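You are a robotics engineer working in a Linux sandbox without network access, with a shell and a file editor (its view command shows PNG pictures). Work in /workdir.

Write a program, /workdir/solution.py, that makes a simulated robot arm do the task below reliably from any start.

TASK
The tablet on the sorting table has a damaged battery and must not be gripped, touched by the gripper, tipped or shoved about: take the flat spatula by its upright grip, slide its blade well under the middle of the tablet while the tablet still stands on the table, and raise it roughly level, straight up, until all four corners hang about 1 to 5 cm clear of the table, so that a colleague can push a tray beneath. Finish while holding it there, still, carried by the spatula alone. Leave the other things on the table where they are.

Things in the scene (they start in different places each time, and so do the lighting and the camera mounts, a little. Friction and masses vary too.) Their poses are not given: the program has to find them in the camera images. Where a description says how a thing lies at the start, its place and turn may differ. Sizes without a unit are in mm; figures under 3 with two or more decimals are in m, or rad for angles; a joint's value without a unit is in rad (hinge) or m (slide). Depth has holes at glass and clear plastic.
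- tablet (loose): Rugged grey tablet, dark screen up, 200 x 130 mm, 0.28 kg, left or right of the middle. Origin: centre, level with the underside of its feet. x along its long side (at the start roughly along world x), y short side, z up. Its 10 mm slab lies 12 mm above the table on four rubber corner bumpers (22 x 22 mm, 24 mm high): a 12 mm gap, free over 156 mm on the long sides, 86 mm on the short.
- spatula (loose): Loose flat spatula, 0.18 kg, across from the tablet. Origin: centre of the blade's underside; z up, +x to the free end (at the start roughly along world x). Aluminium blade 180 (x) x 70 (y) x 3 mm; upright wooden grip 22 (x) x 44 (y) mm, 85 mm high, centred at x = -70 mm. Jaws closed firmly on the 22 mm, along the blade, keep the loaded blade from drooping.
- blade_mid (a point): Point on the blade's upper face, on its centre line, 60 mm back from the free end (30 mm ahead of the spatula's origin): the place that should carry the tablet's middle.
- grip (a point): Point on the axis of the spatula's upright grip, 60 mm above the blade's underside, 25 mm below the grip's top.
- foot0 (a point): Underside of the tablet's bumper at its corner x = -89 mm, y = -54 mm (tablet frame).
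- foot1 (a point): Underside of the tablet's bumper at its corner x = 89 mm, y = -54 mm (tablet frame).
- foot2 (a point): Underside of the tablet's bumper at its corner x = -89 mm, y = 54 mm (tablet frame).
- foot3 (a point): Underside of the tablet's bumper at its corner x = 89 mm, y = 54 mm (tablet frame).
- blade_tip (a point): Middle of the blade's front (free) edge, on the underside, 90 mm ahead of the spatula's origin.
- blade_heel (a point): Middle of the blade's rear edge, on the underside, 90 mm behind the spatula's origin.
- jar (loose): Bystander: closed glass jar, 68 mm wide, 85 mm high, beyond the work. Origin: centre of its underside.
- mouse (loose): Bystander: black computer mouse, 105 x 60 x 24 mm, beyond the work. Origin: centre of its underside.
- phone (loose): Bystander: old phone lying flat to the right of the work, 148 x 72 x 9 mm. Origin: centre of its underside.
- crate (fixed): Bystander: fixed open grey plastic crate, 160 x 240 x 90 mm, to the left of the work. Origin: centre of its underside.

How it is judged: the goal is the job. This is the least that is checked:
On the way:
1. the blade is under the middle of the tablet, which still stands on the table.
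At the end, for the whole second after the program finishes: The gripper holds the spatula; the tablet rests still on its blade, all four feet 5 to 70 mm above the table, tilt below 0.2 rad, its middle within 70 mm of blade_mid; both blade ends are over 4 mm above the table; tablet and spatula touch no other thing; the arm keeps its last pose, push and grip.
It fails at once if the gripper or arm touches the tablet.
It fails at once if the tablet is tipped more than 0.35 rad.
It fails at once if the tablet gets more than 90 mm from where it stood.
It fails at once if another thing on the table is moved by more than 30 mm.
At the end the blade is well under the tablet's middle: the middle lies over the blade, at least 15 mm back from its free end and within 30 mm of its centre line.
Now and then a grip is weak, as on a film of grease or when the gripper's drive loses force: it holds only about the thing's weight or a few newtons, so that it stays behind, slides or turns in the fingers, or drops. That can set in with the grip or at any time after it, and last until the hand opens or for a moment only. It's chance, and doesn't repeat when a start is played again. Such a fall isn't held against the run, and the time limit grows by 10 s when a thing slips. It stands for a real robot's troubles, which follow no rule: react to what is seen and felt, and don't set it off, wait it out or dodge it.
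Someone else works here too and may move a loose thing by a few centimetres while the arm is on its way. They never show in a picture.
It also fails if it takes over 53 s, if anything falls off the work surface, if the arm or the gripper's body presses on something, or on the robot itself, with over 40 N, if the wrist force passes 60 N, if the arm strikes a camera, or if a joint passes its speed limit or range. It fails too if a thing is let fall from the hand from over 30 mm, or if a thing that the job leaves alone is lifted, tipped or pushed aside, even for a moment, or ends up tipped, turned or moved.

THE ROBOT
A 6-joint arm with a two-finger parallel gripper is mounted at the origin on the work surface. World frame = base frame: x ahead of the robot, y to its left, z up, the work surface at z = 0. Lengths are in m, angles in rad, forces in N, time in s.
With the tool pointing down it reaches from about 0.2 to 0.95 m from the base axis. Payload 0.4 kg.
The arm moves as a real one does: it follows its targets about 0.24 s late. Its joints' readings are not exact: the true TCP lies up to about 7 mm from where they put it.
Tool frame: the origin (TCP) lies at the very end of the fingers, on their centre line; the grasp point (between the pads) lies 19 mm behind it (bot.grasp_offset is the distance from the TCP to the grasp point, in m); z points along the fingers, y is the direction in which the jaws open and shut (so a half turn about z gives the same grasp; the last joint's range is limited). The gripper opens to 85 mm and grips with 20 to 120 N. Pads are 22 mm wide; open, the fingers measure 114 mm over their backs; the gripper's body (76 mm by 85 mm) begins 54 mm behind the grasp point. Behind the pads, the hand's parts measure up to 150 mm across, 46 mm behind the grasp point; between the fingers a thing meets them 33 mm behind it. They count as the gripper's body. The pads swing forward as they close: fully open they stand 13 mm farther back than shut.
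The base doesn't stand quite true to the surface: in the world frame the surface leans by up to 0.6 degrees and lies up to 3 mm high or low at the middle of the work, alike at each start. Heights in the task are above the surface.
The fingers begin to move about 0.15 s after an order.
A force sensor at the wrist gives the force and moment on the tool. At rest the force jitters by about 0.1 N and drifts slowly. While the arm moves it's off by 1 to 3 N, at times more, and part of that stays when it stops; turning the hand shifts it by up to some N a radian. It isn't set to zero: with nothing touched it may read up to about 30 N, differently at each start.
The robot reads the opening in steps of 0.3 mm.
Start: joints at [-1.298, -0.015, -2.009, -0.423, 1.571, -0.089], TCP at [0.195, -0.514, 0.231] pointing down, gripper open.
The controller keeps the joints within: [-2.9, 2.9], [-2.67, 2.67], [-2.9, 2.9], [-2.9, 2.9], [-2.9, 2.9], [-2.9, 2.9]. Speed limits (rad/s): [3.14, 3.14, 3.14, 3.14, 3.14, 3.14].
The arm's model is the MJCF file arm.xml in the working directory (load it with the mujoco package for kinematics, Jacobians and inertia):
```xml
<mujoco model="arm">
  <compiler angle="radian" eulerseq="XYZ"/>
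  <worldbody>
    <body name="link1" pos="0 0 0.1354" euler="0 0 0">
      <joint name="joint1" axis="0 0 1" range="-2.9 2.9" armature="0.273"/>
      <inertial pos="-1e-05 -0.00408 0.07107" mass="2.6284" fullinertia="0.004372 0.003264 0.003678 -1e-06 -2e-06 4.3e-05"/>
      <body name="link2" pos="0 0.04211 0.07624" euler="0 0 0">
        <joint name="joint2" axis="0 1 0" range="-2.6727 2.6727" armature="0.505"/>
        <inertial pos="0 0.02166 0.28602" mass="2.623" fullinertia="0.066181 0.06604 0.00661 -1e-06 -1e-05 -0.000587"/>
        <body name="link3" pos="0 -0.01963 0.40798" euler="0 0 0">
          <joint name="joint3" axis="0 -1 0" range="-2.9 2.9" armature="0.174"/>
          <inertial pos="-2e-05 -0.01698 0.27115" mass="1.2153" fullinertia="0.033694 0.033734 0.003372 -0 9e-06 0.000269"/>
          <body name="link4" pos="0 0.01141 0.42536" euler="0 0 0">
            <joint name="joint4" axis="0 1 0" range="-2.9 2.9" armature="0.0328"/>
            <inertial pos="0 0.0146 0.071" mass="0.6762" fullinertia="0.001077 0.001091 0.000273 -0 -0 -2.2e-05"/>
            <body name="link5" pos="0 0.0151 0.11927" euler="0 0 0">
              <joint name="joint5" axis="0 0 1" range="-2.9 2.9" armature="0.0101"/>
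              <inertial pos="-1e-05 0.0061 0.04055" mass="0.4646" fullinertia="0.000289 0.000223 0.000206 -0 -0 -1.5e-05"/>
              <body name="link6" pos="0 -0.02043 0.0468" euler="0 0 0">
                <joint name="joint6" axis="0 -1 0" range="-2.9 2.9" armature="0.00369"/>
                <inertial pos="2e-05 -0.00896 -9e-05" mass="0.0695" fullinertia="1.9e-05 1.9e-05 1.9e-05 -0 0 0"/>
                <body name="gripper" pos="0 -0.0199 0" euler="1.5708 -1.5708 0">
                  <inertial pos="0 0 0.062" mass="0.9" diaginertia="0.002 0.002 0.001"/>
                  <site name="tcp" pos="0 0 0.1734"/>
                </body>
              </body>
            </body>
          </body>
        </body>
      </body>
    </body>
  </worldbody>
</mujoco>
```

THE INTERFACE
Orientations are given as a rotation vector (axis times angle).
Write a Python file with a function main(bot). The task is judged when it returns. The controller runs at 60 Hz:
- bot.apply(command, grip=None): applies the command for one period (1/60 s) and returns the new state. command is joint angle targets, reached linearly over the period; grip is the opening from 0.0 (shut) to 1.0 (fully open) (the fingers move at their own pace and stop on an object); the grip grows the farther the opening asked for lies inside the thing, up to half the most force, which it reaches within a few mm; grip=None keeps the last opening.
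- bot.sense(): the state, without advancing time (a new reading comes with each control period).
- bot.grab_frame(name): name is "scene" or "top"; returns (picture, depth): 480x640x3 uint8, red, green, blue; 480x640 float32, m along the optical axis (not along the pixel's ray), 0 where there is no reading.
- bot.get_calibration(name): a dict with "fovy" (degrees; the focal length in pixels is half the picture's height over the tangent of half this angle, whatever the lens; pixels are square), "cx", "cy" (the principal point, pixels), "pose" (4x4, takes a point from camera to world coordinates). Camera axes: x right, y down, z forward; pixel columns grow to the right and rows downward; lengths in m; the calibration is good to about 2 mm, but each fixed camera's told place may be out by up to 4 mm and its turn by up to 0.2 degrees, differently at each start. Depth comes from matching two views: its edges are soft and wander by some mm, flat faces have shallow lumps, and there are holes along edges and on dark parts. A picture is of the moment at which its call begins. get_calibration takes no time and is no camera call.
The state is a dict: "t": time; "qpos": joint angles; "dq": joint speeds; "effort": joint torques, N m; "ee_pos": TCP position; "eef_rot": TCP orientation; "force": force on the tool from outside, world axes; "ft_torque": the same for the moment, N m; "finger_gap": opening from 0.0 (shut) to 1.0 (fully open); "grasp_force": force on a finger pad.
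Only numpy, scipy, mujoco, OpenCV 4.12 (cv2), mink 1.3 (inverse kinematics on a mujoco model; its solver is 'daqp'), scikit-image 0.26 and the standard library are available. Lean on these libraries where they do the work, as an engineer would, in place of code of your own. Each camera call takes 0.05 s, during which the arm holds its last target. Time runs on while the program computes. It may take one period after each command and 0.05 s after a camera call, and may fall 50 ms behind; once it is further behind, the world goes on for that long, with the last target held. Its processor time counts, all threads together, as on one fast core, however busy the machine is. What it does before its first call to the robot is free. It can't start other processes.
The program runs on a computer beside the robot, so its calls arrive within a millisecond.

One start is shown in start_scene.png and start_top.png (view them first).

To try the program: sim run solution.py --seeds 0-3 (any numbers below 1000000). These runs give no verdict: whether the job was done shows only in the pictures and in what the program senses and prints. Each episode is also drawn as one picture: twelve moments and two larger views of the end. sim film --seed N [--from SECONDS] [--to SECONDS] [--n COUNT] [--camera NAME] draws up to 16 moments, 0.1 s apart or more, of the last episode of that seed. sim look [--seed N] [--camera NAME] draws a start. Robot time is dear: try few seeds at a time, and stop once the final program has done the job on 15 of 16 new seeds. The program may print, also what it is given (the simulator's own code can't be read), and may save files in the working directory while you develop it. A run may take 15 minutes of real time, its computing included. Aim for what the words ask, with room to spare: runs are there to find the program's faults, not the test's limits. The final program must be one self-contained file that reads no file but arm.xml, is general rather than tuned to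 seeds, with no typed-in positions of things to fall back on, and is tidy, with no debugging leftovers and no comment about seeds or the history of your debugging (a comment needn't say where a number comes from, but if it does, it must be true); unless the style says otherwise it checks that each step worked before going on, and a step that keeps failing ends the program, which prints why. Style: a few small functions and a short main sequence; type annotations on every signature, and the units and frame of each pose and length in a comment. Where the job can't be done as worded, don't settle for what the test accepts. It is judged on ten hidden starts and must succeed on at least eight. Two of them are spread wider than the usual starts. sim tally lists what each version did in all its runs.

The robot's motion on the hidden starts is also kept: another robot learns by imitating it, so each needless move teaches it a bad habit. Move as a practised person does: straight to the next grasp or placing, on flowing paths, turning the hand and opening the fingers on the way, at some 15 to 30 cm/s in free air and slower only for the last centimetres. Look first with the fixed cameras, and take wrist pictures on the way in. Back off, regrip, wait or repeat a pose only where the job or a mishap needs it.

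View /workdir/start_scene.png

View /workdir/start_top.png

```bash
cd /workdir; ls -la; cat arm.xml | head -5; sim --help; nproc
```

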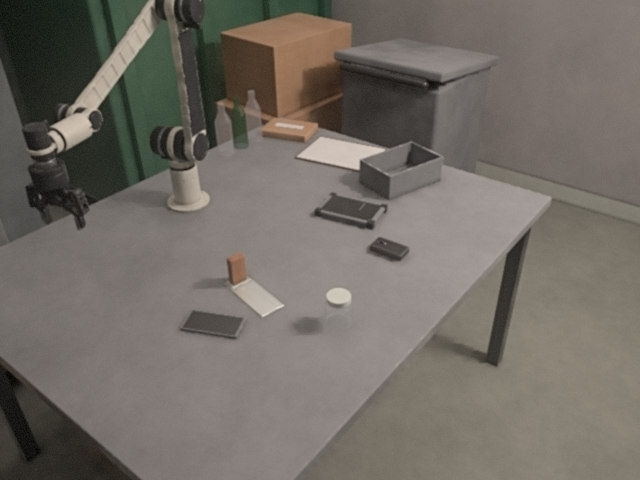

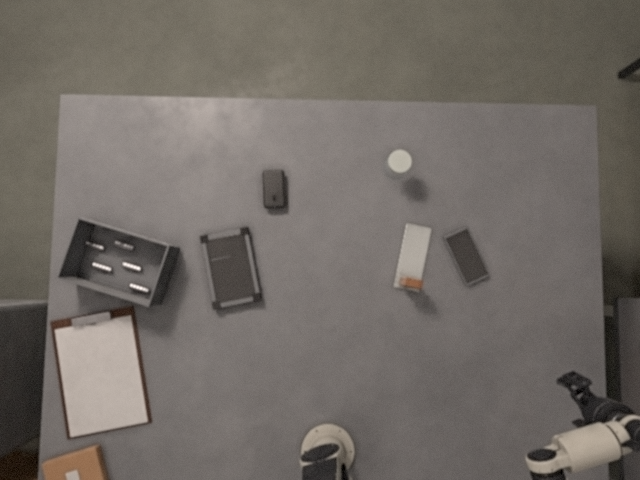

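```text
total 740
drwxr-xr-x  3 agent agent   4096 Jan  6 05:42 .
drwxr-xr-x 23 root  root    4096 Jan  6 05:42 ..
-rw-r--r--  1 agent agent   2070 Jan  1  1970 arm.xml
drwxr-xr-x  2 agent agent   4096 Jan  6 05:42 pics
-rw-r--r--  1 agent agent 366765 Jan  1  1970 start_scene.png
-rw-r--r--  1 agent agent 369704 Jan  1  1970 start_top.png
<mujoco model="arm">
  <compiler angle="radian" eulerseq="XYZ"/>
  <worldbody>
    <body name="link1" pos="0 0 0.1354" euler="0 0 0">
      <joint name="joint1" axis="0 0 1" range="-2.9 2.9" armature="0.273"/>
usage: sim [-h] {run,look,film,tally} ...

positional arguments:
  {run,look,film,tally}

options:
  -h, --help            show this help message and exit
4
```

```bash
cd /workdir; sim run --help; sim look --help; sim film --help; mkdir -p data; cat > grab.py <<'E'
import numpy as np, pickle, time
def main(bot):
    s=bot.sense(); d={'s':s}
    for c in ('top','scene'):
        d[c]=[bot.grab_frame(c) for _ in range(3)]; d[c+'_cal']=bot.get_calibration(c)
    print(s, d['top_cal'], d['scene_cal'], bot.grasp_offset, [a for a in dir(bot) if a[0]!='_'])
    pickle.dump(d,open('data/g%d.pkl'%(time.time()*1000%1e9),'wb'))
E
sim run grab.py --seeds 0-5; ls data pics
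```

```text
usage: sim run [-h] [--seeds SEEDS] [--film] program

positional arguments:
  program

options:
  -h, --help     show this help message and exit
  --seeds SEEDS
  --film
usage: sim look [-h] [--seed SEED] [--camera CAMERA]

options:
  -h, --help       show this help message and exit
  --seed SEED
  --camera CAMERA
usage: sim film [-h] [--seed SEED] [--from START] [--to STOP] [--n N]
                [--camera CAMERA]

options:
  -h, --help       show this help message and exit
  --seed SEED
  --from START
  --to STOP
  --n N
  --camera CAMERA
seed 0: ran (1.6 s)
  peaks (forces smoothed over 0.04 s; joint_speed as a share of its limit): {'wrist_N': 0.64, 'joint_speed': 0.0}
  printed:
    {'t': 0.0, 'qpos': array([-1.29828897, -0.01326655, -2.01229926, -0.41886492,  1.57070467,
           -0.08921836]), 'dq': array([ 4.99837225e-04, -6.38915199e-04,  5.43243476e-04, -8.68676788e-04,
           -4.51421393e-04, -6.62767265e-06]), 'effort': array([ 4.13119489e-02, -1.27895028e+01,  1.35716949e+01, -2.83542157e+00,
           -4.48955264e-03,  9.46018468e-03]), 'ee_pos': array([ 0.19400928, -0.51228395,  0.22766918]), 'eef_rot': array([-2.57990763,  1.78223961,  0.01138856]), 'force': array([  3.8993933 ,   7.26466993, -12.15365215]), 'ft_torque': array([ 0.23225583, -0.01967726,  0.06338288]), 'grasp_force': 0.0, 'finger_gap': 1.0000936768149882} {'fovy': 56.65296733009896, 'cx': 327.5604089905807, 'cy': 245.22626294437475, 'pose': array([[-5.92732620e-03, -9.96865658e-01,  7.88905934e-02,
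             4.66472819e-01],
           [-9.99981539e-01,  6.01438144e-03,  8.65927572e-04,
             5.25468378e-03],
           [-1.33769158e-03, -7.88840043e-02, -9.96882904e-01,
             1.20085697e+00],
           [ 0.00000000e+00,  0.00000000e+00,  0.00000000e+00,
             1.00000000e+00]])} {'fovy': 44.656384540815395, 'cx': 321.27061468539944, 'cy': 244.69466103072736, 'pose': array([[ 7.85961482e-01,  3.42383656e-01, -5.14818396e-01,
             1.39471677e+00],
           [ 6.18274585e-01, -4.33839492e-01,  6.55377626e-01,
            -1.05874689e+00],
           [ 1.04203638e-03, -8.33400700e-01, -5.52668243e-01,
             9.70852026e-01],
           [ 0.00000000e+00,  0.00000000e+00,  0.00000000e+00,
             1.00000000e+00]])} 0.0187 ['PlanningError', 'apply', 'get_calibration', 'grab_frame', 'grasp_offset', 'sense']
seed 1: ran (1.6 s)
  peaks (forces smoothed over 0.04 s; joint_speed as a share of its limit): {'wrist_N': 0.64, 'joint_speed': 0.0}
  printed:
    {'t': 0.0, 'qpos': array([-1.29828038, -0.01325868, -2.01231124, -0.41887347,  1.5707071 ,
           -0.08919565]), 'dq': array([-0.00016476, -0.00017042,  0.00068499, -0.00050869,  0.00139793,
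            0.00083194]), 'effort': array([  0.04645597, -12.82060865,  13.5834353 ,  -2.83189879,
             0.02172322,   0.02206162]), 'ee_pos': array([ 0.19401344, -0.51227952,  0.22765968]), 'eef_rot': array([-2.57988761,  1.78225273,  0.01139986]), 'force': array([ 1.01829635, -7.08958301, -3.1384074 ]), 'ft_torque': array([0.0198643 , 0.00228765, 0.01052452]), 'grasp_force': 0.0, 'finger_gap': 1.0000936768149882} {'fovy': 56.65296733009896, 'cx': 327.5604089905807, 'cy': 245.22626294437475, 'pose': array([[-0.02020064, -0.9958784 ,  0.08842031,  0.4515228 ],
           [-0.99978443,  0.0205458 ,  0.00299513,  0.01499058],
           [-0.00479945, -0.08834075, -0.99607875,  1.22359403],
           [ 0.        ,  0.        ,  0.        ,  1.        ]])} {'fovy': 44.656384540815395, 'cx': 321.27061468539944, 'cy': 244.69466103072736, 'pose': array([[ 0.79082405,  0.33002336, -0.51544341,  1.39651233],
           [ 0.61200621, -0.41709347,  0.67192369, -1.08061345],
           [ 0.00676244, -0.84682797, -0.53182389,  0.93430716],
           [ 0.        ,  0.        ,  0.        ,  1.        ]])} 0.0187 ['PlanningError', 'apply', 'get_calibration', 'grab_frame', 'grasp_offset', 'sense']
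seed 2: ran (1.6 s)
  peaks (forces smoothed over 0.04 s; joint_speed as a share of its limit): {'wrist_N': 0.64, 'joint_speed': 0.0}
  printed:
    {'t': 0.0, 'qpos': array([-1.29826882, -0.01325838, -2.01230572, -0.41886572,  1.57069775,
           -0.08918876]), 'dq': array([-0.0002846 , -0.00077046,  0.00211682, -0.00012194,  0.00093226,
           -0.0007133 ]), 'effort': array([ 4.13971649e-02, -1.28415183e+01,  1.35707678e+01, -2.83589446e+00,
           -2.33713200e-03, -1.71154511e-02]), 'ee_pos': array([ 0.19401758, -0.5122783 ,  0.2276613 ]), 'eef_rot': array([-2.57989642,  1.78224983,  0.01141237]), 'force': array([ -0.29360352,  -2.56676715, -10.47357025]), 'ft_torque': array([ 0.06414894, -0.15576945,  0.03723513]), 'grasp_force': 0.0, 'finger_gap': 1.0000936768149882} {'fovy': 56.65296733009896, 'cx': 327.5604089905807, 'cy': 245.22626294437475, 'pose': array([[ 0.0149936 , -0.9964274 ,  0.08311217,  0.46121014],
           [-0.9996273 , -0.01683433, -0.02149118,  0.03289122],
           [ 0.02281354, -0.08275897, -0.99630843,  1.22669821],
           [ 0.        ,  0.        ,  0.        ,  1.        ]])} {'fovy': 44.656384540815395, 'cx': 321.27061468539944, 'cy': 244.69466103072736, 'pose': array([[ 0.787697  ,  0.32545411, -0.52308035,  1.41462138],
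           [ 0.61566095, -0.44651791,  0.6492945 , -1.05415724],
           [-0.02224919, -0.83348748, -0.55209021,  0.95854825],
           [ 0.        ,  0.        ,  0.        ,  1.        ]])} 0.0187 ['PlanningError', 'apply', 'get_calibration', 'grab_frame', 'grasp_offset', 'sense']
seed 3: ran (1.6 s)
  peaks (forces smoothed over 0.04 s; joint_speed as a share of its limit): {'wrist_N': 0.64, 'joint_speed': 0.0}
  printed:
    {'t': 0.0, 'qpos': array([-1.29827715, -0.01325993, -2.0123143 , -0.4188667 ,  1.57071865,
           -0.08920017]), 'dq': array([-4.42873566e-04,  1.40343853e-04,  1.61084478e-03,  6.93649301e-05,
            1.60067171e-04, -4.87607107e-04]), 'effort': array([ 2.15433442e-02, -1.28766487e+01,  1.35654238e+01, -2.80928165e+00,
            8.85662883e-03, -3.43004627e-03]), 'ee_pos': array([ 0.19401676, -0.51227565,  0.22765757]), 'eef_rot': array([-2.57988265,  1.78223463,  0.01139856]), 'force': array([3.47881354, 0.10128451, 0.55002991]), 'ft_torque': array([-0.00775392, -0.04480922,  0.03144172]), 'grasp_force': 0.0, 'finger_gap': 1.0000936768149882} {'fovy': 56.65296733009896, 'cx': 327.5604089905807, 'cy': 245.22626294437475, 'pose': array([[ 0.02328396, -0.99828627,  0.05368784,  0.47447722],
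           [-0.99963666, -0.02251878,  0.01481372,  0.01596386],
           [-0.01357935, -0.05401326, -0.99844788,  1.22792134],
           [ 0.        ,  0.        ,  0.        ,  1.        ]])} {'fovy': 44.656384540815395, 'cx': 321.27061468539944, 'cy': 244.69466103072736, 'pose': array([[ 0.78427364,  0.33881808, -0.51972797,  1.41319845],
           [ 0.62039205, -0.43550418,  0.65226514, -1.07005363],
           [-0.00534448, -0.83398946, -0.55175449,  0.95962632],
           [ 0.        ,  0.        ,  0.        ,  1.        ]])} 0.0187 ['PlanningError', 'apply', 'get_calibration', 'grab_frame', 'grasp_offset', 'sense']
seed 4: ran (1.6 s)
  peaks (forces smoothed over 0.04 s; joint_speed as a share of its limit): {'wrist_N': 0.64, 'joint_speed': 0.0}
  printed:
    {'t': 0.0, 'qpos': array([-1.29827836, -0.01325831, -2.01230814, -0.41885981,  1.57070889,
           -0.08920076]), 'dq': array([-8.57831445e-05, -1.12261378e-04,  1.23231025e-03, -8.97678768e-04,
           -9.36507717e-05,  2.21981047e-04]), 'effort': array([ 3.72602812e-02, -1.28599234e+01,  1.35653175e+01, -2.82648754e+00,
           -2.35512625e-02, -1.30090476e-02]), 'ee_pos': array([ 0.19401439, -0.51227737,  0.22765895]), 'eef_rot': array([-2.57988704,  1.78223875,  0.01141119]), 'force': array([-8.78871112, -0.83993151, -2.59817807]), 'ft_torque': array([-0.04220736,  0.23888226,  0.0751027 ]), 'grasp_force': 0.0, 'finger_gap': 1.0000936768149882} {'fovy': 56.65296733009896, 'cx': 327.5604089905807, 'cy': 245.22626294437475, 'pose': array([[ 0.01329364, -0.99568213,  0.09187155,  0.45218413],
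           [-0.99974595, -0.01156268,  0.01934783,  0.00216279],
           [-0.01820201, -0.09210541, -0.99558288,  1.2278085 ],
           [ 0.        ,  0.        ,  0.        ,  1.        ]])} {'fovy': 44.656384540815395, 'cx': 321.27061468539944, 'cy': 244.69466103072736, 'pose': array([[ 0.78014233,  0.33035989, -0.53126292,  1.41097616],
           [ 0.62551788, -0.42584332,  0.65374678, -1.04435727],
           [-0.01026305, -0.84232999, -0.53886442,  0.95765502],
           [ 0.        ,  0.        ,  0.        ,  1.        ]])} 0.0187 ['PlanningError', 'apply', 'get_calibration', 'grab_frame', 'grasp_offset', 'sense']
seed 5: ran (1.6 s)
  peaks (forces smoothed over 0.04 s; joint_speed as a share of its limit): {'wrist_N': 0.64, 'joint_speed': 0.0}
  printed:
    {'t': 0.0, 'qpos': array([-1.29827651, -0.01326742, -2.01231038, -0.4188798 ,  1.57071052,
           -0.08921155]), 'dq': array([ 2.80400404e-04,  6.74437645e-04,  1.03712885e-03, -1.32646931e-03,
            6.46121560e-04, -2.17383134e-05]), 'effort': array([ 3.96066456e-02, -1.29033993e+01,  1.35415581e+01, -2.81555426e+00,
           -2.99178999e-02,  1.10153826e-02]), 'ee_pos': array([ 0.19401655, -0.51228007,  0.22766597]), 'eef_rot': array([-2.57991147,  1.78223155,  0.01137719]), 'force': array([ 1.56673069, -8.50989735, -1.69853538]), 'ft_torque': array([-0.58544009, -0.0601806 , -0.24495451]), 'grasp_force': 0.0, 'finger_gap': 1.0000936768149882} {'fovy': 56.65296733009896, 'cx': 327.5604089905807, 'cy': 245.22626294437475, 'pose': array([[-0.01479388, -0.99718379,  0.073523  ,  0.46040621],
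           [-0.99979369,  0.01372885, -0.01497006,  0.02751754],
           [ 0.01391851, -0.0737293 , -0.99718116,  1.21495495],
           [ 0.        ,  0.        ,  0.        ,  1.        ]])} {'fovy': 44.656384540815395, 'cx': 321.27061468539944, 'cy': 244.69466103072736, 'pose': array([[ 0.78496619,  0.34800885, -0.51256016,  1.40004561],
           [ 0.61930176, -0.41789031,  0.66470522, -1.07216802],
           [ 0.01712937, -0.83920053, -0.54355225,  0.95748994],
           [ 0.        ,  0.        ,  0.        ,  1.        ]])} 0.0187 ['PlanningError', 'apply', 'get_calibration', 'grab_frame', 'grasp_offset', 'sense']
6 run
data:
g214150587.pkl
g214151187.pkl
g214151231.pkl
g214151598.pkl
g214156375.pkl
g214156452.pkl

pics:
```

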